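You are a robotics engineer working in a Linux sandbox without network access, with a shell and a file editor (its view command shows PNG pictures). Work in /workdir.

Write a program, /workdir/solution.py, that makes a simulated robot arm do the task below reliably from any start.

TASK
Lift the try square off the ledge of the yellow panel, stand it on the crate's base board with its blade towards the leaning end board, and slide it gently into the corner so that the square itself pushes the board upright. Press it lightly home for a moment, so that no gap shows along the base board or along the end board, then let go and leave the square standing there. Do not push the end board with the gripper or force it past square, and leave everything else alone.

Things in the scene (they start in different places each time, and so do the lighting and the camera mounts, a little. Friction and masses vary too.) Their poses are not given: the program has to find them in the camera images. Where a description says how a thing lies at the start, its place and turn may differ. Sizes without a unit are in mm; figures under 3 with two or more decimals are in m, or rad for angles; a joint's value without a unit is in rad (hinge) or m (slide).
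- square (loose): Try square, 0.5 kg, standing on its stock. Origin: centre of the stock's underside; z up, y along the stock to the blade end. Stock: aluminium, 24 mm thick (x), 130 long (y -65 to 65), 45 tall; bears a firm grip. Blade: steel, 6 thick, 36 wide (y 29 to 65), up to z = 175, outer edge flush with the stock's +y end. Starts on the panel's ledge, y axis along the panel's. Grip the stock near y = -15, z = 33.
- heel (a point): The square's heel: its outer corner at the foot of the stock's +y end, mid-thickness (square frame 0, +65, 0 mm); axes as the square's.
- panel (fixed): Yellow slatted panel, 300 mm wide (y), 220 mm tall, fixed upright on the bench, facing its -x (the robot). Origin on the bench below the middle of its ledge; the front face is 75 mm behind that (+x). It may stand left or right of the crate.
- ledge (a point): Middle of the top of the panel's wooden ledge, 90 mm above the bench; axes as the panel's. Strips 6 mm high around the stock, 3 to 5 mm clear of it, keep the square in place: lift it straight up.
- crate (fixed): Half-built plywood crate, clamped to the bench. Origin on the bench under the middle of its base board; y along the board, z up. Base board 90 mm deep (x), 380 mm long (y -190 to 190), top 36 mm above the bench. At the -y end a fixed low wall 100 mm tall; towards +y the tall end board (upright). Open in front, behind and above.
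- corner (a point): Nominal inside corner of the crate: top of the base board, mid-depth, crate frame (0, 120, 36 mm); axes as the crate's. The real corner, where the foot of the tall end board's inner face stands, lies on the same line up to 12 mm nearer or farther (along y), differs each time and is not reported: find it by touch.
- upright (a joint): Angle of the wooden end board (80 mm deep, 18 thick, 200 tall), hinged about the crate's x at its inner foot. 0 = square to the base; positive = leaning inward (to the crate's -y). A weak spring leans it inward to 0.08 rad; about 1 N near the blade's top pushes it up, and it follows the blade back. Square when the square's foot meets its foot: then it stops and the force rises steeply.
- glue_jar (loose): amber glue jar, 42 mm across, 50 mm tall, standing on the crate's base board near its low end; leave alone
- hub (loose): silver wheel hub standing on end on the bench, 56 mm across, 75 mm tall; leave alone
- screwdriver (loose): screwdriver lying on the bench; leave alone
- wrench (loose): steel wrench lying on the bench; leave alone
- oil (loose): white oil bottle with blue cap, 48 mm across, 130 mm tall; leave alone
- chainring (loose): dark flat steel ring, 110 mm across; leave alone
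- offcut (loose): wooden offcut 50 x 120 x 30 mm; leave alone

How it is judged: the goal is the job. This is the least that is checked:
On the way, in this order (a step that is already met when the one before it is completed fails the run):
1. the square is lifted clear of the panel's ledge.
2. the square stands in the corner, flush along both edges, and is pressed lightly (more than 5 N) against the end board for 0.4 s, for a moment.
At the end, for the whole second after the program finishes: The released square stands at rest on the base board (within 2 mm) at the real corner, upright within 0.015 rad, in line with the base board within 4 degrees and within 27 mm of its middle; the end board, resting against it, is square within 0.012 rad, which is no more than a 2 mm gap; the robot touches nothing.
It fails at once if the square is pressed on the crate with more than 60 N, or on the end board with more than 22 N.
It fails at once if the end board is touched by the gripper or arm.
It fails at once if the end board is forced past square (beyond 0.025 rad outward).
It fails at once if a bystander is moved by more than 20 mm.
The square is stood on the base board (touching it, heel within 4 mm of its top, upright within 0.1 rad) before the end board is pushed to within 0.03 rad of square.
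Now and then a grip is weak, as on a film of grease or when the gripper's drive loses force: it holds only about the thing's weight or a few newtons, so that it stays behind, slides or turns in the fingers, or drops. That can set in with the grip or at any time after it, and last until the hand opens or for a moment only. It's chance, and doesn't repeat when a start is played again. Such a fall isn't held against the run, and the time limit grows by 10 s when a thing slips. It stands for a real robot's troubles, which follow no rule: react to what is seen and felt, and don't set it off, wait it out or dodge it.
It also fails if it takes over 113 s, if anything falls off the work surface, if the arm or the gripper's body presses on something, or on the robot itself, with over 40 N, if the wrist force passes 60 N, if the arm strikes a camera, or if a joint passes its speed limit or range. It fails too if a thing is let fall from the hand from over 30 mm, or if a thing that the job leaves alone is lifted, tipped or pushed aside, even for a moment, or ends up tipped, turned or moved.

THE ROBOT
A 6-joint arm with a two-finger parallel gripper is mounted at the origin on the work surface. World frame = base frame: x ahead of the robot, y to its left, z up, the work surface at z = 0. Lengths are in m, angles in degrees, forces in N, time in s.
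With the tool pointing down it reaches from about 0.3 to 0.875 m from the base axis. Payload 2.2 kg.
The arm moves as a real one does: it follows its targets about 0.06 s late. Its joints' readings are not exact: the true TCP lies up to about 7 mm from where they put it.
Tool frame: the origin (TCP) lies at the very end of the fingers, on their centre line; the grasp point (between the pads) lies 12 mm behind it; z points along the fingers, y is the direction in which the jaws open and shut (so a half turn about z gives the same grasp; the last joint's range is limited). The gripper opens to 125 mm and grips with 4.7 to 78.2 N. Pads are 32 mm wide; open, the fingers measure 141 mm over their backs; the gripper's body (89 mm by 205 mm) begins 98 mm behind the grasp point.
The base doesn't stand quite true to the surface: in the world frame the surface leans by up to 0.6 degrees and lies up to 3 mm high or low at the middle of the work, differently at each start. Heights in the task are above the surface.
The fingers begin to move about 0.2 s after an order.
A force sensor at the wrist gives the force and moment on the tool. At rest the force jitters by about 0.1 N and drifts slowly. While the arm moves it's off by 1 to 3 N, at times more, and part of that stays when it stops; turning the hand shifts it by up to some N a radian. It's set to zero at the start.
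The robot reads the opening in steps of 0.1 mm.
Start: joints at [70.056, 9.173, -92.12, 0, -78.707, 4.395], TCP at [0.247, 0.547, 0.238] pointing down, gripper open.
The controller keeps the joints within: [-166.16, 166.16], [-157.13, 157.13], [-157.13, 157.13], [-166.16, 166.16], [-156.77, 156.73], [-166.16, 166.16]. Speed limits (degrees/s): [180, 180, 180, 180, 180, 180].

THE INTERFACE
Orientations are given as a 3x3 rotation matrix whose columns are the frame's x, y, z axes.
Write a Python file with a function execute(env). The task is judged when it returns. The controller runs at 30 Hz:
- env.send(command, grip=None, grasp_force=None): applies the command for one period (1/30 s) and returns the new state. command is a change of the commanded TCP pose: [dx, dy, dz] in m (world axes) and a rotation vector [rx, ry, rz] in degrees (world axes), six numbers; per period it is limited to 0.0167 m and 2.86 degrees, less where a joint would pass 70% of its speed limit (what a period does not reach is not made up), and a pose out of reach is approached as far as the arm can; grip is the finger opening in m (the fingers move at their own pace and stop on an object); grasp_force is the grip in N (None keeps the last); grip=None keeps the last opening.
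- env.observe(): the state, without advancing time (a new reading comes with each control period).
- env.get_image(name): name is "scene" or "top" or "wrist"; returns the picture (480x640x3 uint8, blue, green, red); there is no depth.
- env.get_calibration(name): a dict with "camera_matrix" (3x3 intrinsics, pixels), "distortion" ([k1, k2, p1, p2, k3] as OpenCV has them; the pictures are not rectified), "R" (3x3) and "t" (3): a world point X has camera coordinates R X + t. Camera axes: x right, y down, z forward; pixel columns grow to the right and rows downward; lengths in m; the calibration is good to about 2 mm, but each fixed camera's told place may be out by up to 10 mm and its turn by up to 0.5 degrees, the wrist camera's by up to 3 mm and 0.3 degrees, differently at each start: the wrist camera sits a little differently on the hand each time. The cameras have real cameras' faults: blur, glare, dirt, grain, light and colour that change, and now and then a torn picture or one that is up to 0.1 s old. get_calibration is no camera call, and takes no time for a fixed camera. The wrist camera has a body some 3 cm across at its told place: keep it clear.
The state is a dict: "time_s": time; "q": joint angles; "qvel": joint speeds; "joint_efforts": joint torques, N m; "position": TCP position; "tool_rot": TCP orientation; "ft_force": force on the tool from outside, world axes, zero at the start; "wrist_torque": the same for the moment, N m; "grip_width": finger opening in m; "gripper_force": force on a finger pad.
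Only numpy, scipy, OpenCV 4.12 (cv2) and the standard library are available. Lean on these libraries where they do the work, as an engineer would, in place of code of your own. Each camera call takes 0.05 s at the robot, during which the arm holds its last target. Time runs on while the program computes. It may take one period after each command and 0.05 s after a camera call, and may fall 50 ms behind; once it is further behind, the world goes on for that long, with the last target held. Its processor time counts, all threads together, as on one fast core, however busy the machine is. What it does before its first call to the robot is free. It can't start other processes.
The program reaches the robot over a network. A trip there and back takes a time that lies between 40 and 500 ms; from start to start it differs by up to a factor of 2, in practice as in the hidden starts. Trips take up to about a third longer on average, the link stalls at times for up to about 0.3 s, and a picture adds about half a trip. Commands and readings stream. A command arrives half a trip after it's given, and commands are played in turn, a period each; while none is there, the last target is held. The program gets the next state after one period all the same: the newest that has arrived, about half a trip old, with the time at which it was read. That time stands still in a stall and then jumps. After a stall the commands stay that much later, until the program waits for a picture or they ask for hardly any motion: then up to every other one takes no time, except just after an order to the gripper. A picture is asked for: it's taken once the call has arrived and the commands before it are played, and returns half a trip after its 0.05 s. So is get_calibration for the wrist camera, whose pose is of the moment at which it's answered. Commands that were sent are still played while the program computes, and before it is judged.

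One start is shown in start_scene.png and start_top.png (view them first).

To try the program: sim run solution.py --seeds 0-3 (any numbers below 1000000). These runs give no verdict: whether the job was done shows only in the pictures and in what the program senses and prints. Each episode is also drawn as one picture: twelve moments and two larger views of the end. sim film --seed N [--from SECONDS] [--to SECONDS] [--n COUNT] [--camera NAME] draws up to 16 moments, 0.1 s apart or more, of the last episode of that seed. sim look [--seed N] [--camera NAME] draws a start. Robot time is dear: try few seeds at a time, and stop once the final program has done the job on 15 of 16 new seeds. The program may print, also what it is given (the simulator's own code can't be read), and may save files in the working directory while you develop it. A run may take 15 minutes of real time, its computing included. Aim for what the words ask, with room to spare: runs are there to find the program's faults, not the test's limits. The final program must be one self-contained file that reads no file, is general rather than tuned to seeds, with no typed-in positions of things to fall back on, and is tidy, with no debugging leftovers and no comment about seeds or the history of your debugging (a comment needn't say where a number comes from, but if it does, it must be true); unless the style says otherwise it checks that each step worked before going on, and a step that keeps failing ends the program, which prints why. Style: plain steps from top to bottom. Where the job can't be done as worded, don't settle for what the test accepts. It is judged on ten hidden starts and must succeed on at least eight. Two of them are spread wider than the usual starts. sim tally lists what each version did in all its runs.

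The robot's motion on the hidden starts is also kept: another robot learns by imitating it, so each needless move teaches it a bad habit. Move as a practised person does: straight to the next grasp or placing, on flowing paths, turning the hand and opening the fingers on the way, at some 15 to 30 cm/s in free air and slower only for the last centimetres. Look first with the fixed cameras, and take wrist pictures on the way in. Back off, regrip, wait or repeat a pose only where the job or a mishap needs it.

View /workdir/start_scene.png

View /workdir/start_top.png

```bash
cd /workdir; ls -la; sim --help; sim run --help; sim look --help; sim film --help; nproc; python3 -c "import cv2, scipy; print(cv2.__version__, scipy.__version__)"
```

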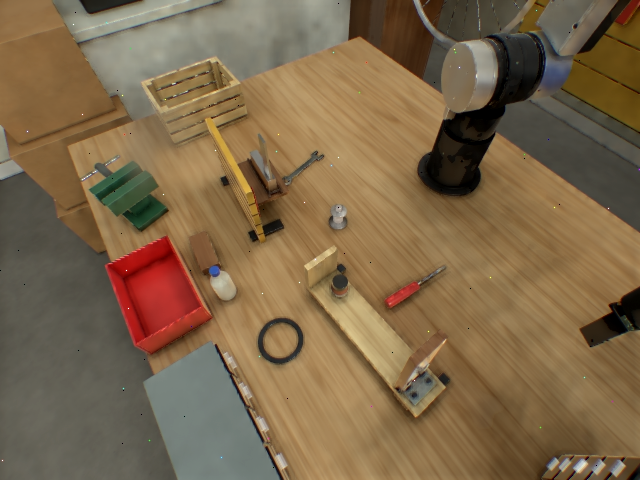

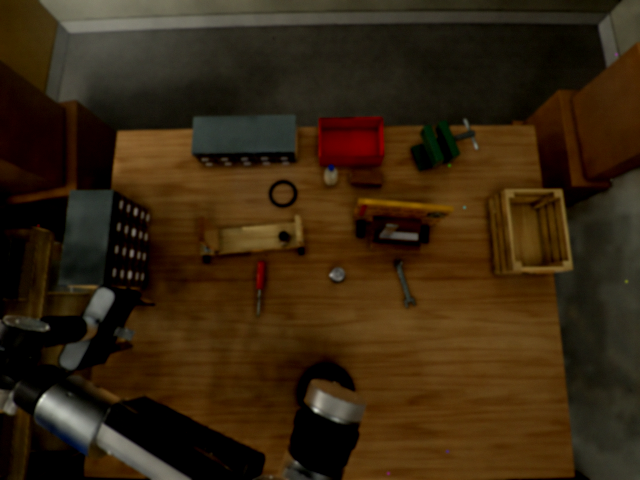

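```text
total 724
drwxr-xr-x  3 agent agent   4096 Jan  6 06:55 .
drwxr-xr-x 23 root  root    4096 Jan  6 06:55 ..
drwxr-xr-x  2 agent agent   4096 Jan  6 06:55 pics
-rw-r--r--  1 agent agent 395073 Jan  1  1970 start_scene.png
-rw-r--r--  1 agent agent 328812 Jan  1  1970 start_top.png
usage: sim [-h] {run,look,film,tally} ...

positional arguments:
  {run,look,film,tally}

options:
  -h, --help            show this help message and exit
usage: sim run [-h] [--seeds SEEDS] [--film] program

positional arguments:
  program

options:
  -h, --help     show this help message and exit
  --seeds SEEDS
  --film
usage: sim look [-h] [--seed SEED] [--camera CAMERA]

options:
  -h, --help       show this help message and exit
  --seed SEED
  --camera CAMERA
usage: sim film [-h] [--seed SEED] [--from START] [--to STOP] [--n N]
                [--camera CAMERA]

options:
  -h, --help       show this help message and exit
  --seed SEED
  --from START
  --to STOP
  --n N
  --camera CAMERA
4
4.12.0 1.16.1
```

```bash
cd /workdir; mkdir -p d; cat > cap.py <<'E'
import numpy as np, cv2, pickle, time, os
def execute(env):
    s=env.observe()
    D={'s':s}
    for n in ('scene','top','wrist'):
        D[n]=[env.get_image(n) for _ in range(2)]
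        D[n+'_cal']=env.get_calibration(n)
        print(n, env.observe()['time_s'])
    k=len(os.listdir('d'))
    pickle.dump(D,open('d/cap%02d.pkl'%k,'wb'))
    np.set_printoptions(precision=4,suppress=True)
    if k==0:
        print(s)
    for n in ('scene','top','wrist'): print(n,D[n+'_cal'] if k==0 else -D[n+'_cal']['R'].T@D[n+'_cal']['t'])
E
time sim run cap.py --seeds 0-0; ls d pics
```

```text
seed 0: ran (3.47 s)
  peaks (forces smoothed over 0.04 s; joint_speed as a share of its limit): {'wrist_N': 0.11, 'joint_speed': 0.0}
  printed:
    scene 0.5667
    top 1.2167
    wrist 2.05
    {'time_s': 0.0, 'q': array([ 70.0584,   9.1747, -92.7112,   0.1415, -78.6932,   4.3944]), 'qvel': array([ 0.0545,  0.0009, -0.0991, -0.0661, -0.1346,  0.0167]), 'joint_efforts': array([ -0.0319, -44.1127,  30.2175,  -1.8518,  -0.1292,   0.0024]), 'position': array([0.2446, 0.5422, 0.2328]), 'tool_rot': array([[ 0.4125,  0.9109, -0.0057],
           [ 0.9109, -0.4125, -0.0087],
           [-0.0103, -0.0016, -0.9999]]), 'ft_force': array([0., 0., 0.]), 'wrist_torque': array([-0.0001, -0.0011,  0.0007]), 'gripper_force': 0.0, 'grip_width': 0.12500799999999998}
    scene {'camera_matrix': array([[332.1778,   0.    , 319.5   ],
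           [  0.    , 332.1778, 239.5   ],
           [  0.    ,   0.    ,   1.    ]]), 'distortion': array([ 0.001 , -0.0002,  0.    ,  0.    ,  0.    ]), 'R': array([[-0.8507,  0.5255,  0.0134],
           [ 0.4415,  0.7282, -0.5242],
           [-0.2852, -0.44  , -0.8515]]), 't': array([ 0.4094, -0.1846,  1.1242])}
    top {'camera_matrix': array([[334.2857,   0.    , 321.5   ],
           [  0.    , 334.2857, 245.5   ],
           [  0.    ,   0.    ,   1.    ]]), 'distortion': array([-0.0298,  0.    ,  0.    ,  0.    ,  0.    ]), 'R': array([[-0.0101, -0.9999, -0.0042],
           [-0.9818,  0.0107, -0.1897],
           [ 0.1897,  0.0022, -0.9818]]), 't': array([0.0015, 0.5157, 1.1285])}
    wrist {'camera_matrix': array([[454.61,   0.  , 323.49],
           [  0.  , 454.61, 244.94],
           [  0.  ,   0.  ,   1.  ]]), 'distortion': array([0.1122, 0.    , 0.    , 0.    , 0.    ]), 'R': array([[ 0.911 , -0.4123, -0.0018],
           [-0.4017, -0.8884,  0.2221],
           [-0.0932, -0.2016, -0.975 ]]), 't': array([-0.0174,  0.5519,  0.5727])}
1 run
d:
cap00.pkl

pics:

real	0m9.027s
user	0m0.037s
sys	0m0.008s
```

```bash
cd /workdir; time sim run cap.py --seeds 1-11 | grep -v peaks; ls d pics . ; cat > mont.py <<'E'
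import pickle,cv2,numpy as np,glob
fs=sorted(glob.glob('d/cap*.pkl'))
for n in('scene','top','wrist'):
    ims=[pickle.load(open(f,'rb'))[n][0] for f in fs]
    cv2.imwrite(f'pics/m_{n}.png',np.vstack([np.hstack(ims[i:i+3]) for i in range(0,12,3)]))
E
python3 mont.py
```

```text
seed 1: ran (4.79 s)
  printed:
    scene 0.9083
    top 1.9917
    wrist 3.2917
    scene [0.7619 0.3967 0.807 ]
    top [0.2788 0.0127 1.2235]
    wrist [0.2919 0.6015 0.4419]
seed 2: ran (3.35 s)
  printed:
    scene 0.5667
    top 1.15
    wrist 1.9667
    scene [0.7662 0.4237 0.8338]
    top [0.2813 0.018  1.2322]
    wrist [0.2921 0.602  0.4376]
seed 3: ran (3.46 s)
  printed:
    scene 0.5667
    top 1.225
    wrist 2.0667
    scene [0.7605 0.4112 0.8349]
    top [0.2849 0.0073 1.2265]
    wrist [0.2912 0.5991 0.4316]
seed 4: ran (4.08 s)
  printed:
    scene 0.75
    top 1.6167
    wrist 2.6583
    scene [0.77   0.4388 0.8377]
    top [0.2792 0.0012 1.2254]
    wrist [0.2908 0.5986 0.4357]
seed 5: ran (4.43 s)
  printed:
    scene 0.925
    top 1.7917
    wrist 2.9833
    scene [0.7588 0.4011 0.8383]
    top [0.2827 0.0115 1.2102]
    wrist [0.2911 0.5991 0.4316]
seed 6: ran (4.83 s)
  printed:
    scene 0.8833
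    top 1.9833
    wrist 3.3167
    scene [0.7591 0.4131 0.8439]
    top [ 0.3163 -0.0051  1.2199]
    wrist [0.291  0.5992 0.4316]
seed 7: ran (3.41 s)
  printed:
    scene 0.55
    top 1.1583
    wrist 2.0167
    scene [0.7377 0.4    0.8155]
    top [ 0.2611 -0.0088  1.2058]
    wrist [0.2912 0.5992 0.4316]
seed 8: ran (5.03 s)
  printed:
    scene 1.0583
    top 2.0667
    wrist 3.575
    scene [0.7873 0.4203 0.8071]
    top [0.3062 0.0183 1.2219]
    wrist [0.2911 0.5992 0.4316]
seed 9: ran (3.42 s)
  printed:
    scene 0.5667
    top 1.1917
    wrist 2.0333
    scene [0.7608 0.4308 0.817 ]
    top [0.2928 0.0169 1.2284]
    wrist [0.2908 0.5986 0.4357]
seed 10: ran (3.63 s)
  printed:
    scene 0.6083
    top 1.2917
    wrist 2.2333
    scene [0.7594 0.4242 0.8348]
    top [ 0.3172 -0.0039  1.2338]
    wrist [0.2908 0.5986 0.4357]
seed 11: ran (3.86 s)
  printed:
    scene 0.75
    top 1.3917
    wrist 2.425
    scene [0.741  0.4389 0.829 ]
    top [0.2716 0.0068 1.2297]
    wrist [0.2909 0.5986 0.4357]
11 run
.:
cap.py
d
pics
start_scene.png
start_top.png

d:
cap00.pkl
cap01.pkl
cap02.pkl
cap03.pkl
cap04.pkl
cap05.pkl
cap06.pkl
cap07.pkl
cap08.pkl
cap09.pkl
cap10.pkl
cap11.pkl

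pics:

real	0m29.390s
user	0m0.045s
sys	0m0.004s
```

View /workdir/pics/m_scene.png

View /workdir/pics/m_top.png

View /workdir/pics/m_wrist.png

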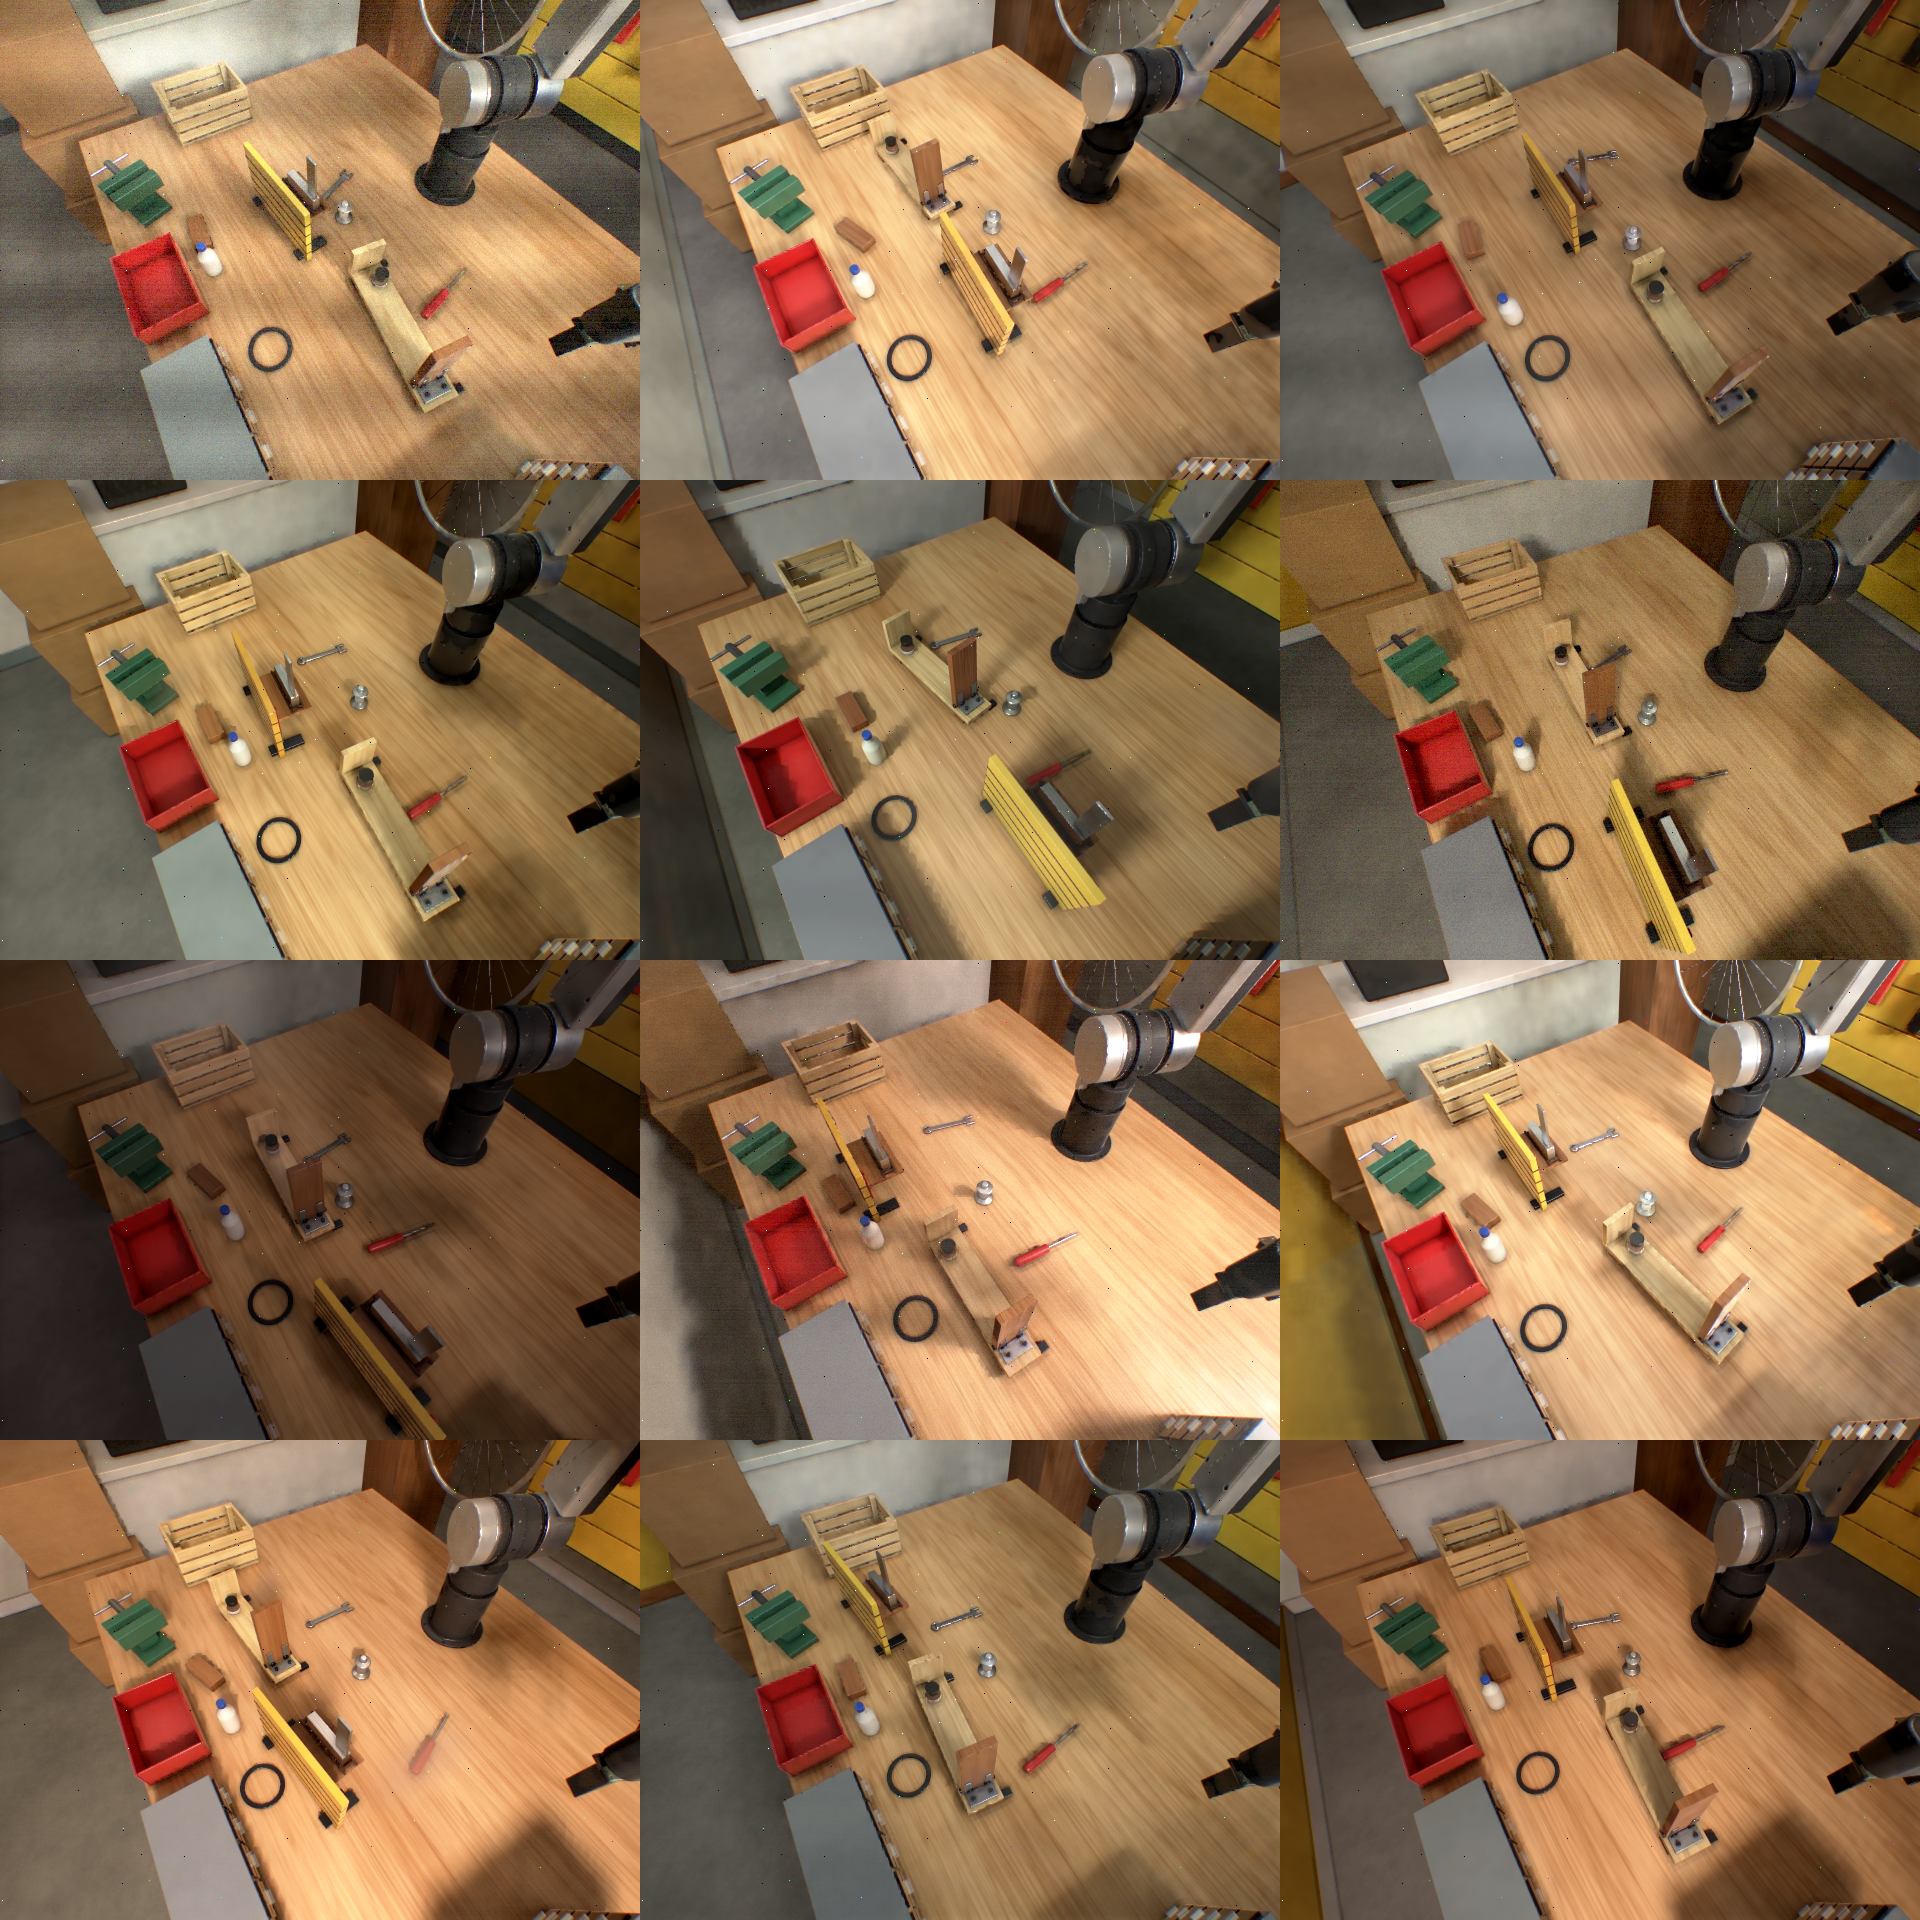

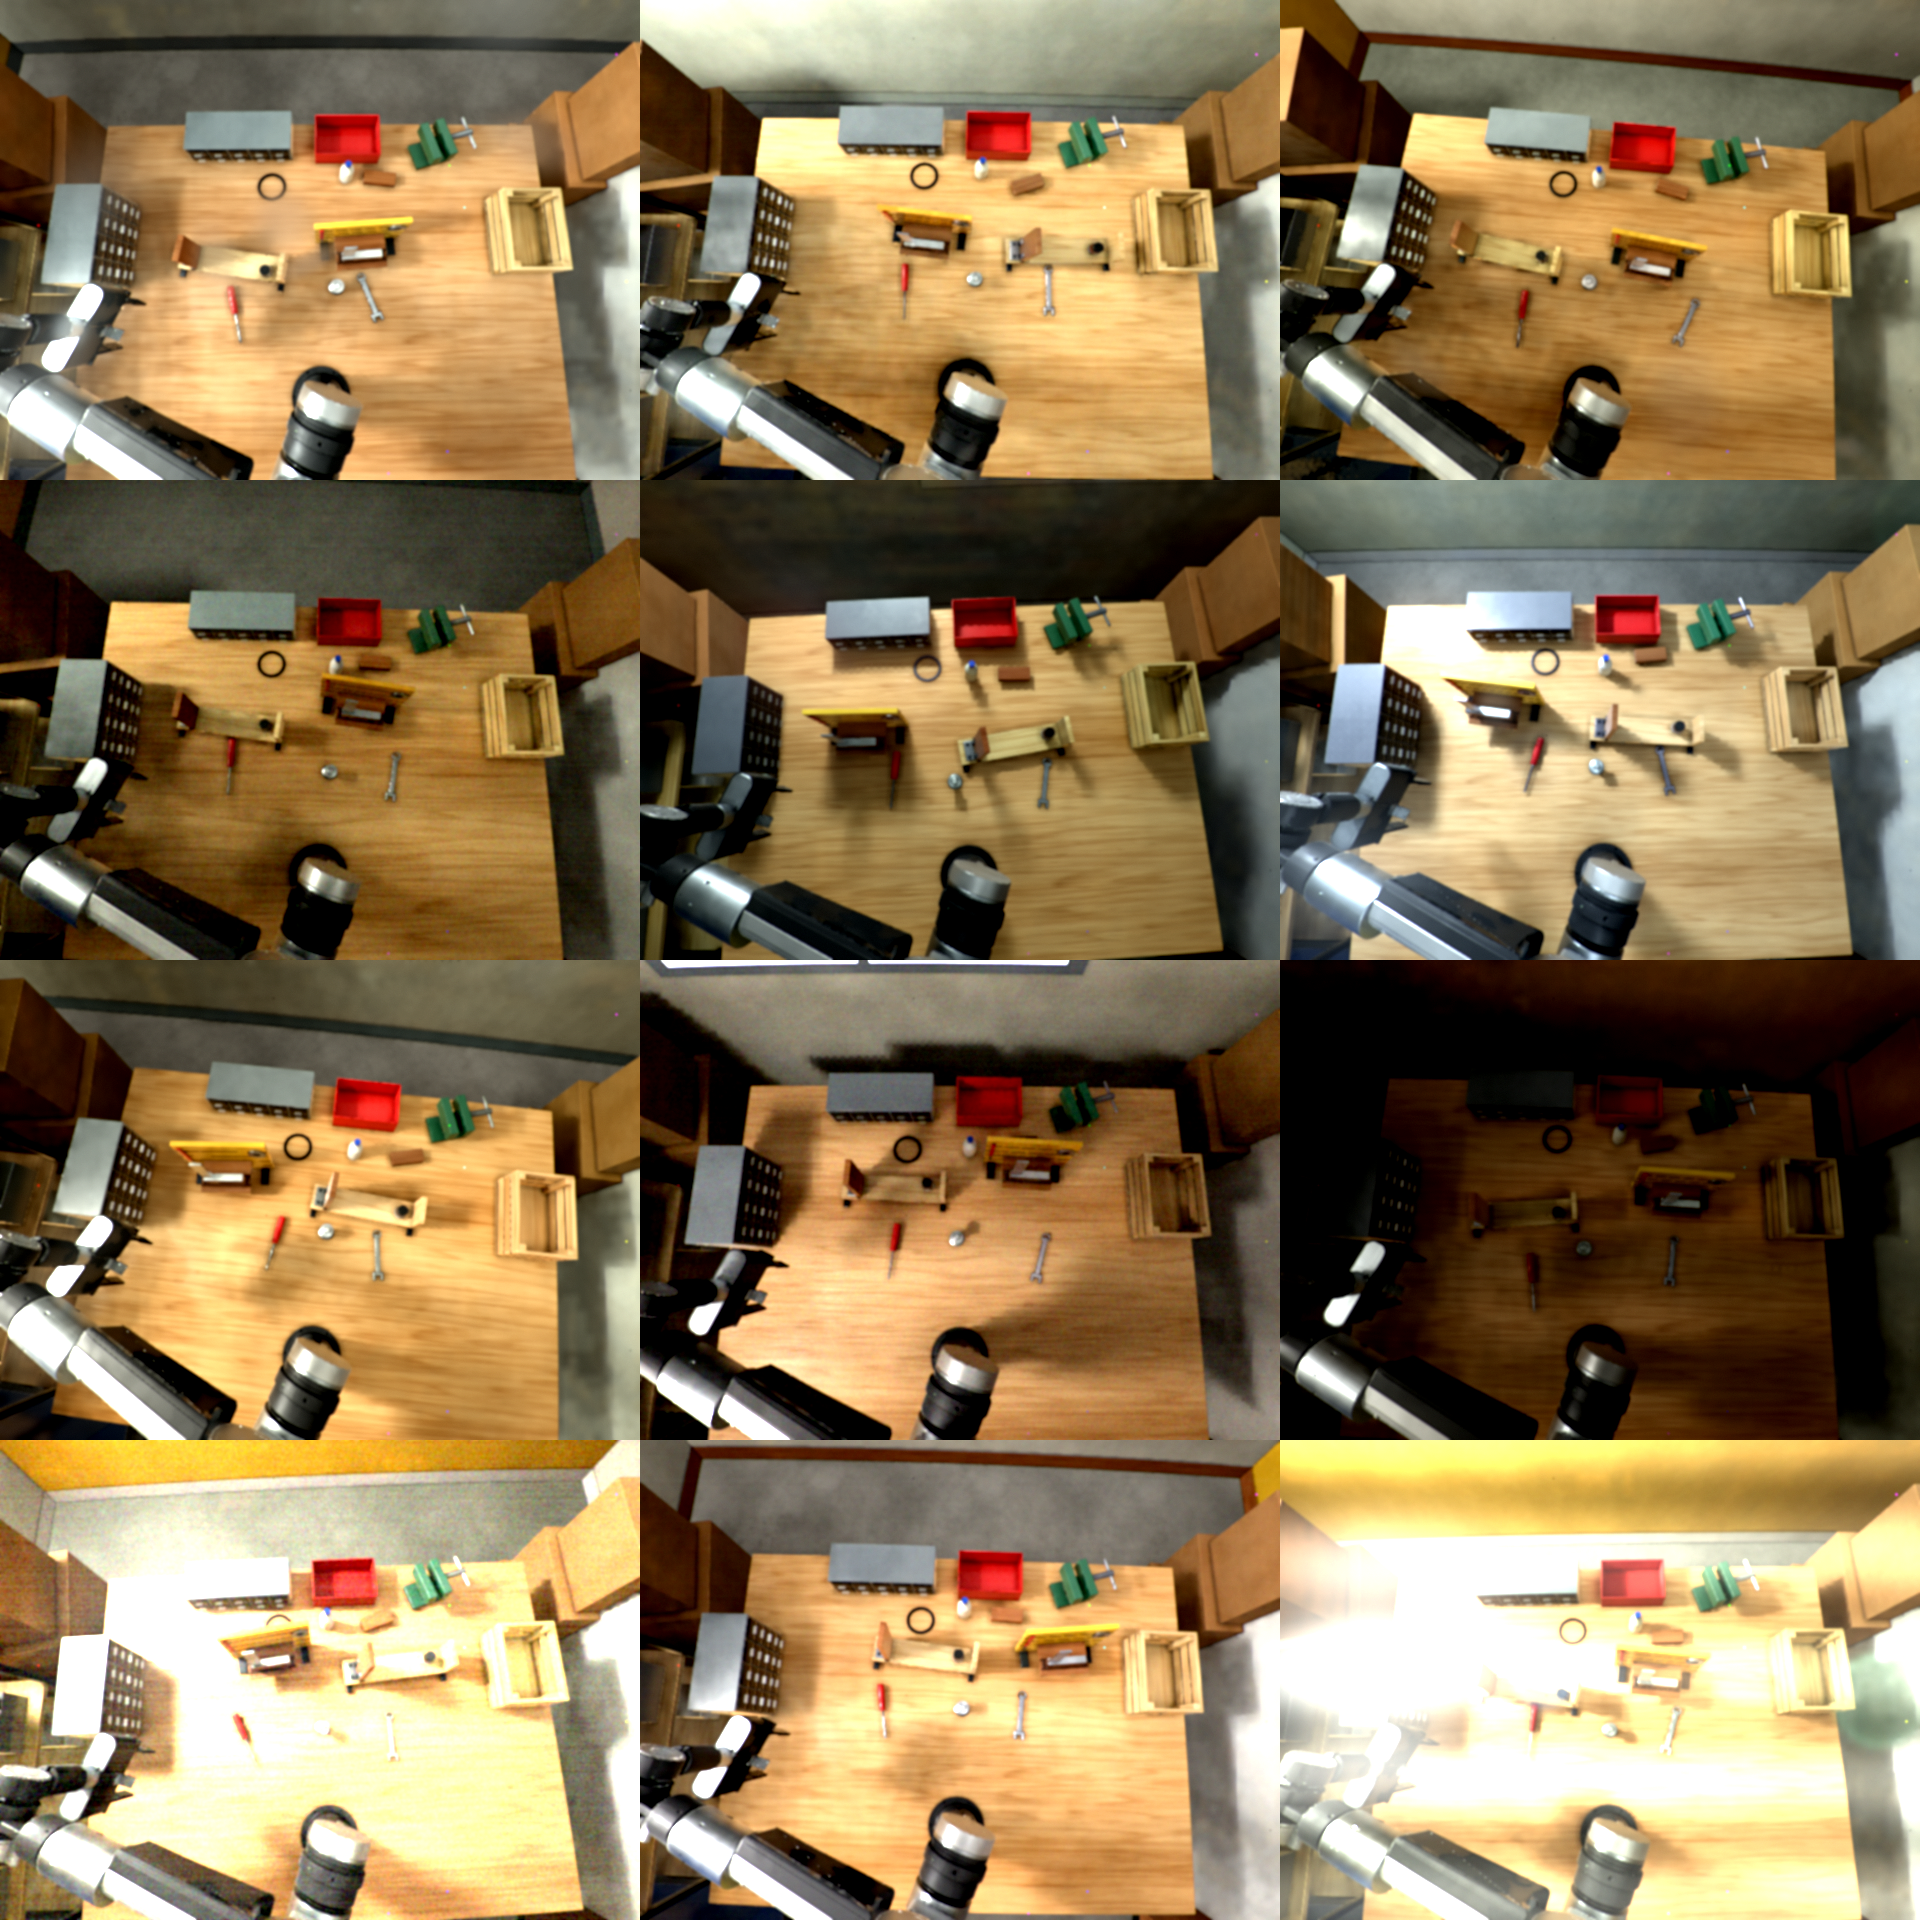

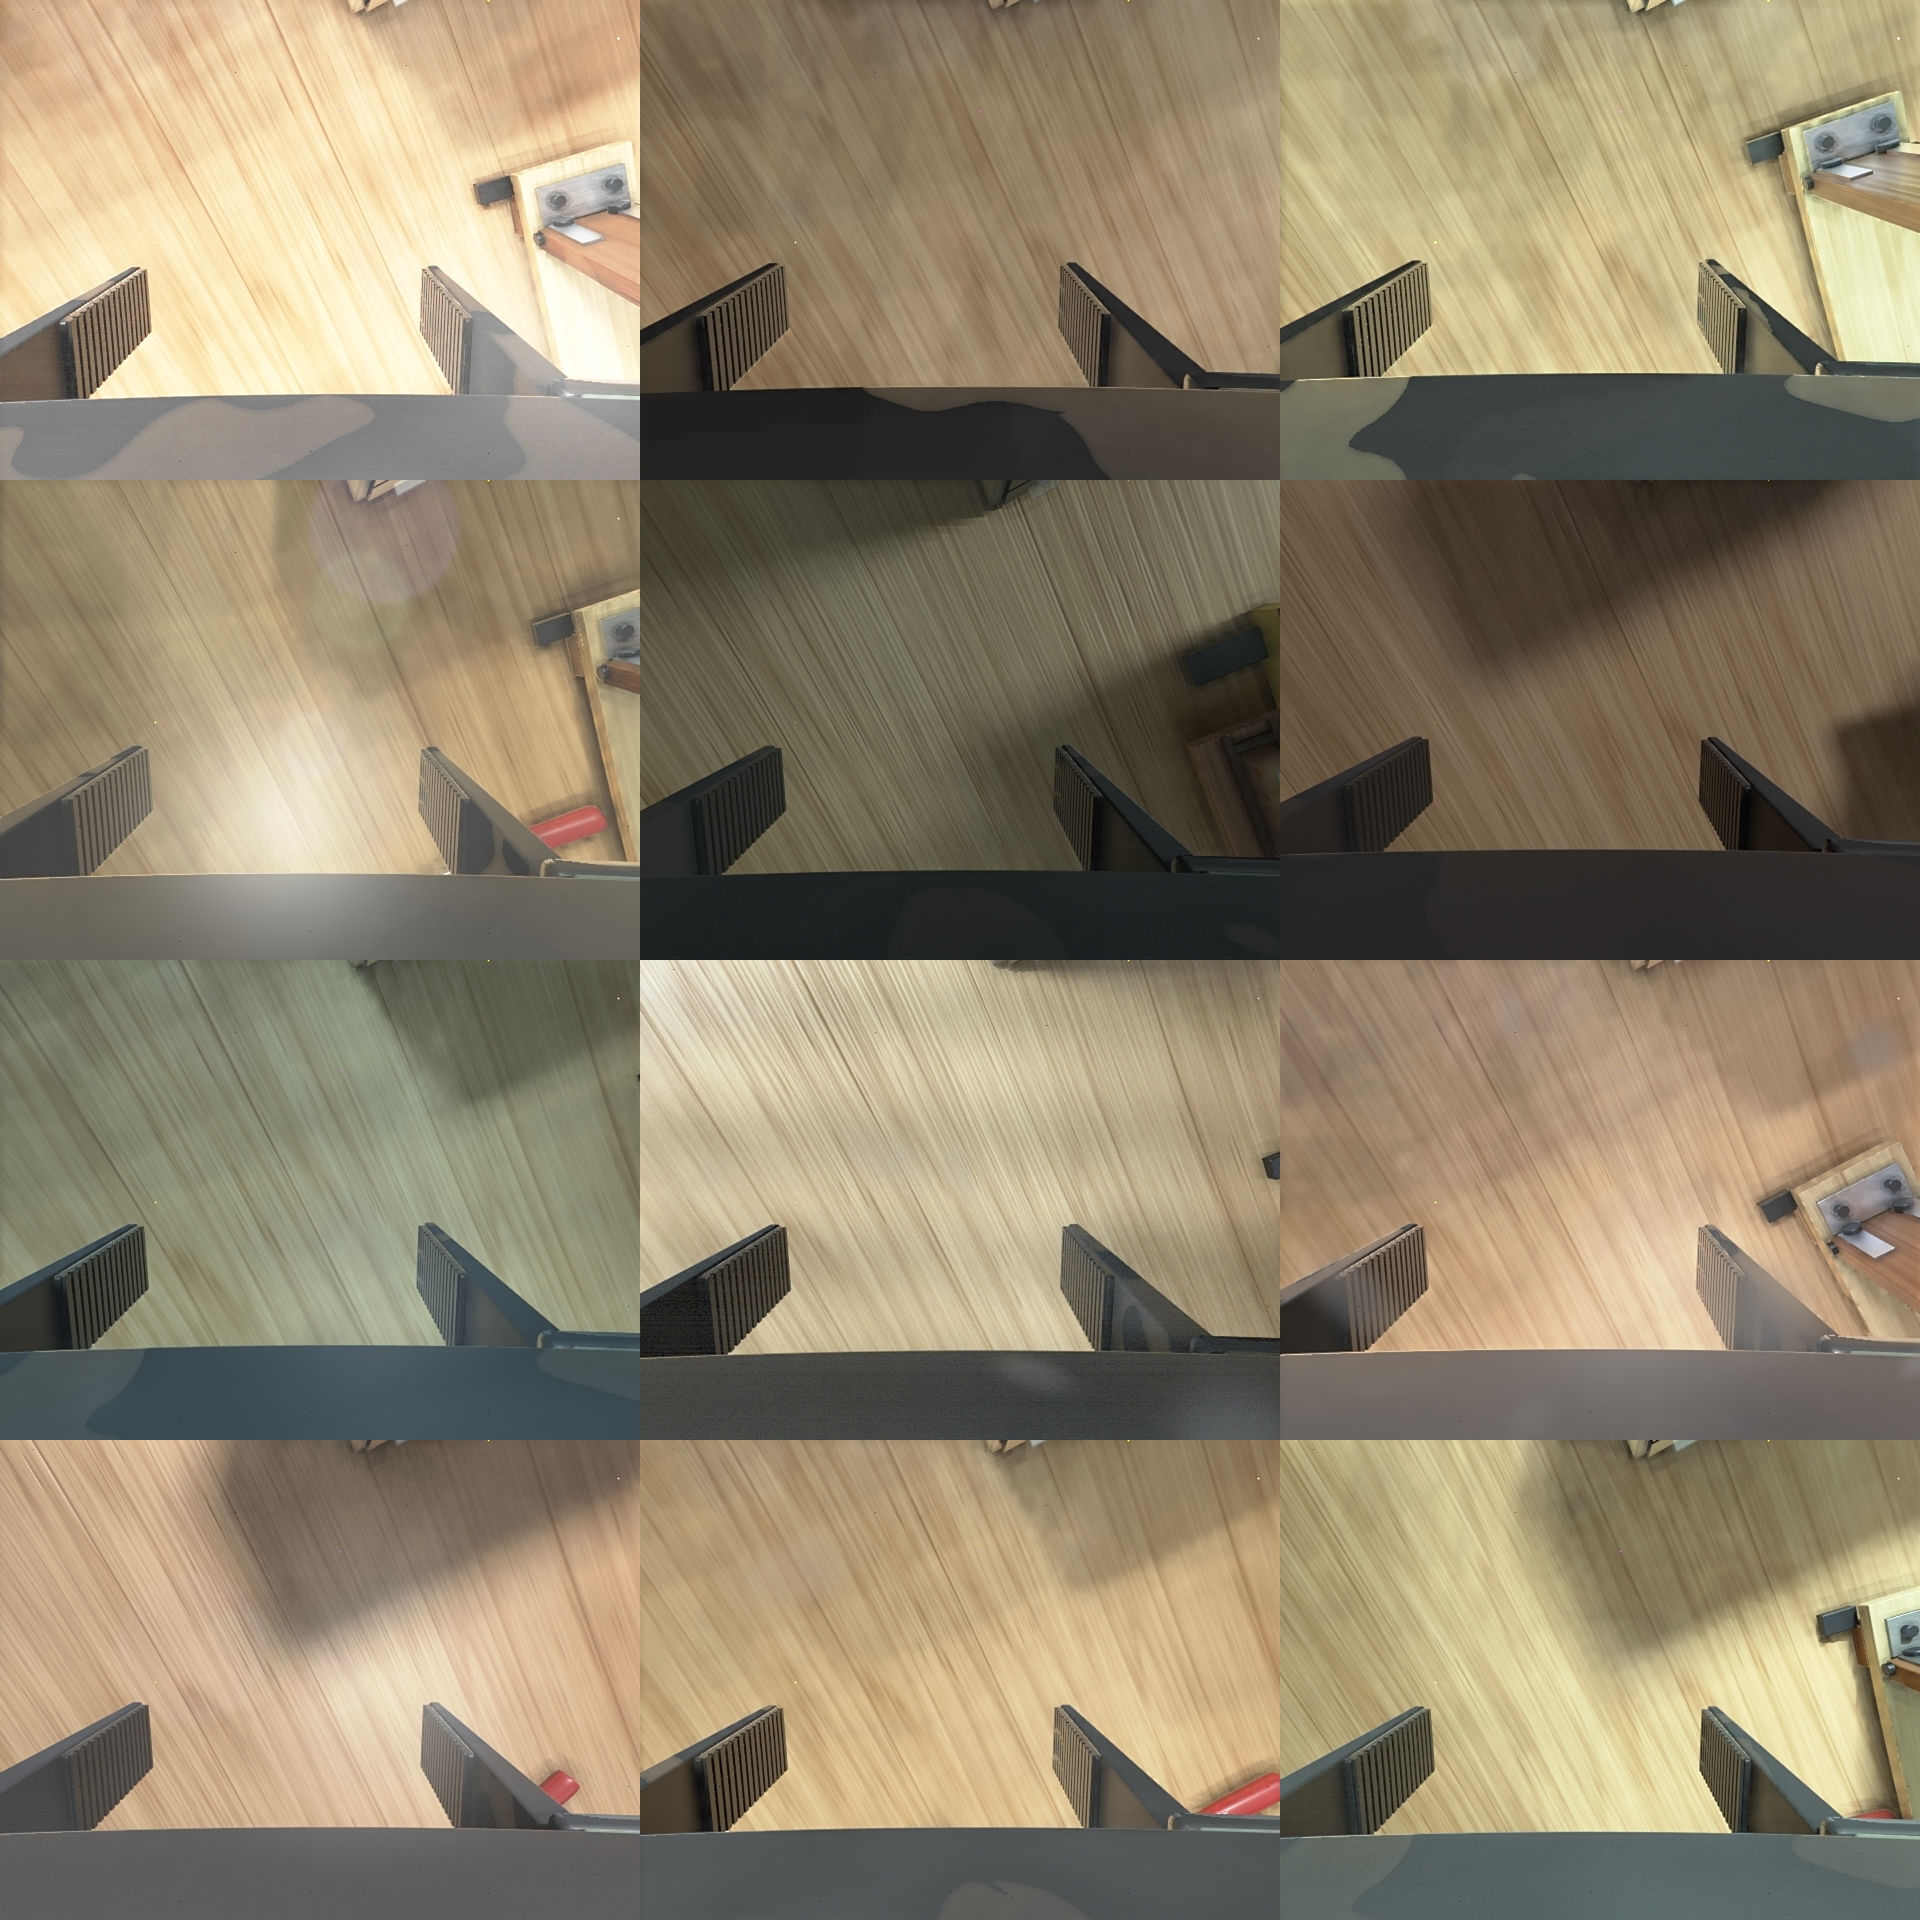

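```bash
cd /workdir; cat > z.py <<'E'
import pickle,cv2,numpy as np,glob
np.set_printoptions(precision=4,suppress=True)
fs=sorted(glob.glob('d/cap*.pkl'))
Ds=[pickle.load(open(f,'rb')) for f in fs]
for D in Ds:
    s=D['s'];c=D['wrist_cal'];C=-c['R'].T@c['t']
    print(s['position'],s['tool_rot'].T@(C-s['position']),(c['R']@s['tool_rot']).ravel(), c['camera_matrix'][0,0],D['scene_cal']['camera_matrix'][0,0])
cr=lambda im,x,y:cv2.resize(im[y:y+200,x:x+200],None,fx=4,fy=4,interpolation=cv2.INTER_CUBIC)
cv2.imwrite('pics/z.png',np.vstack([np.hstack([cr(Ds[1]['scene'][0],200,80),cr(Ds[1]['scene'][0],260,190)]),np.hstack([cr(Ds[3]['scene'][0],300,250),cr(Ds[3]['scene'][0],180,110)])]))
E
python3 z.py; sim look --seed 1; ls pics .
```

View /workdir/pics/z.png

```text
[0.2446 0.5422 0.2328] [ 0.0684  0.0186 -0.2036] [ 0.0002  1.      0.0002 -0.9772  0.0003 -0.2121 -0.2121 -0.0002  0.9772] 454.61 332.17777777777775
[0.2445 0.5416 0.2294] [ 0.0683  0.0186 -0.2034] [ 0.0002  1.      0.0002 -0.9771  0.0002 -0.2126 -0.2126 -0.0002  0.9771] 454.61 332.17777777777775
[0.2445 0.5422 0.2328] [ 0.0684  0.0186 -0.2036] [ 0.0002  1.      0.0002 -0.9772  0.0003 -0.2121 -0.2121 -0.0002  0.9772] 454.61 332.17777777777775
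[0.246  0.5462 0.2345] [ 0.0684  0.0186 -0.2037] [ 0.0002  1.      0.0002 -0.9773  0.0003 -0.212  -0.212  -0.0002  0.9773] 454.61 332.17777777777775
[0.2462 0.547  0.2383] [ 0.0684  0.0186 -0.2037] [ 0.0002  1.      0.0002 -0.9773  0.0003 -0.212  -0.212  -0.0002  0.9773] 454.61 332.17777777777775
[0.2444 0.5416 0.2294] [ 0.0683  0.0186 -0.2034] [ 0.0002  1.      0.0002 -0.9771  0.0002 -0.2126 -0.2126 -0.0002  0.9771] 454.61 332.17777777777775
[0.2445 0.5418 0.2294] [ 0.0683  0.0186 -0.2034] [ 0.0002  1.      0.0002 -0.9771  0.0002 -0.2126 -0.2126 -0.0002  0.9771] 454.61 332.17777777777775
[0.2443 0.5417 0.2294] [ 0.0683  0.0186 -0.2034] [ 0.0002  1.      0.0002 -0.9771  0.0002 -0.2126 -0.2126 -0.0002  0.9771] 454.61 332.17777777777775
[0.2444 0.5418 0.2294] [ 0.0683  0.0186 -0.2034] [ 0.0002  1.      0.0002 -0.9771  0.0002 -0.2126 -0.2126 -0.0002  0.9771] 454.61 332.17777777777775
[0.2445 0.5422 0.2328] [ 0.0684  0.0186 -0.2036] [ 0.0002  1.      0.0002 -0.9772  0.0003 -0.2121 -0.2121 -0.0002  0.9772] 454.61 332.17777777777775
[0.2445 0.5421 0.2328] [ 0.0684  0.0186 -0.2036] [ 0.0002  1.      0.0002 -0.9772  0.0003 -0.2121 -0.2121 -0.0002  0.9772] 454.61 332.17777777777775
[0.2446 0.5422 0.2328] [ 0.0684  0.0186 -0.2036] [ 0.0002  1.      0.0002 -0.9772  0.0003 -0.2121 -0.2121 -0.0002  0.9772] 454.61 332.17777777777775
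picture: /workdir/pics/look_1.png
.:
cap.py
d
mont.py
pics
start_scene.png
start_top.png
z.py

pics:
look_1.png
m_scene.png
m_top.png
m_wrist.png
z.png
```

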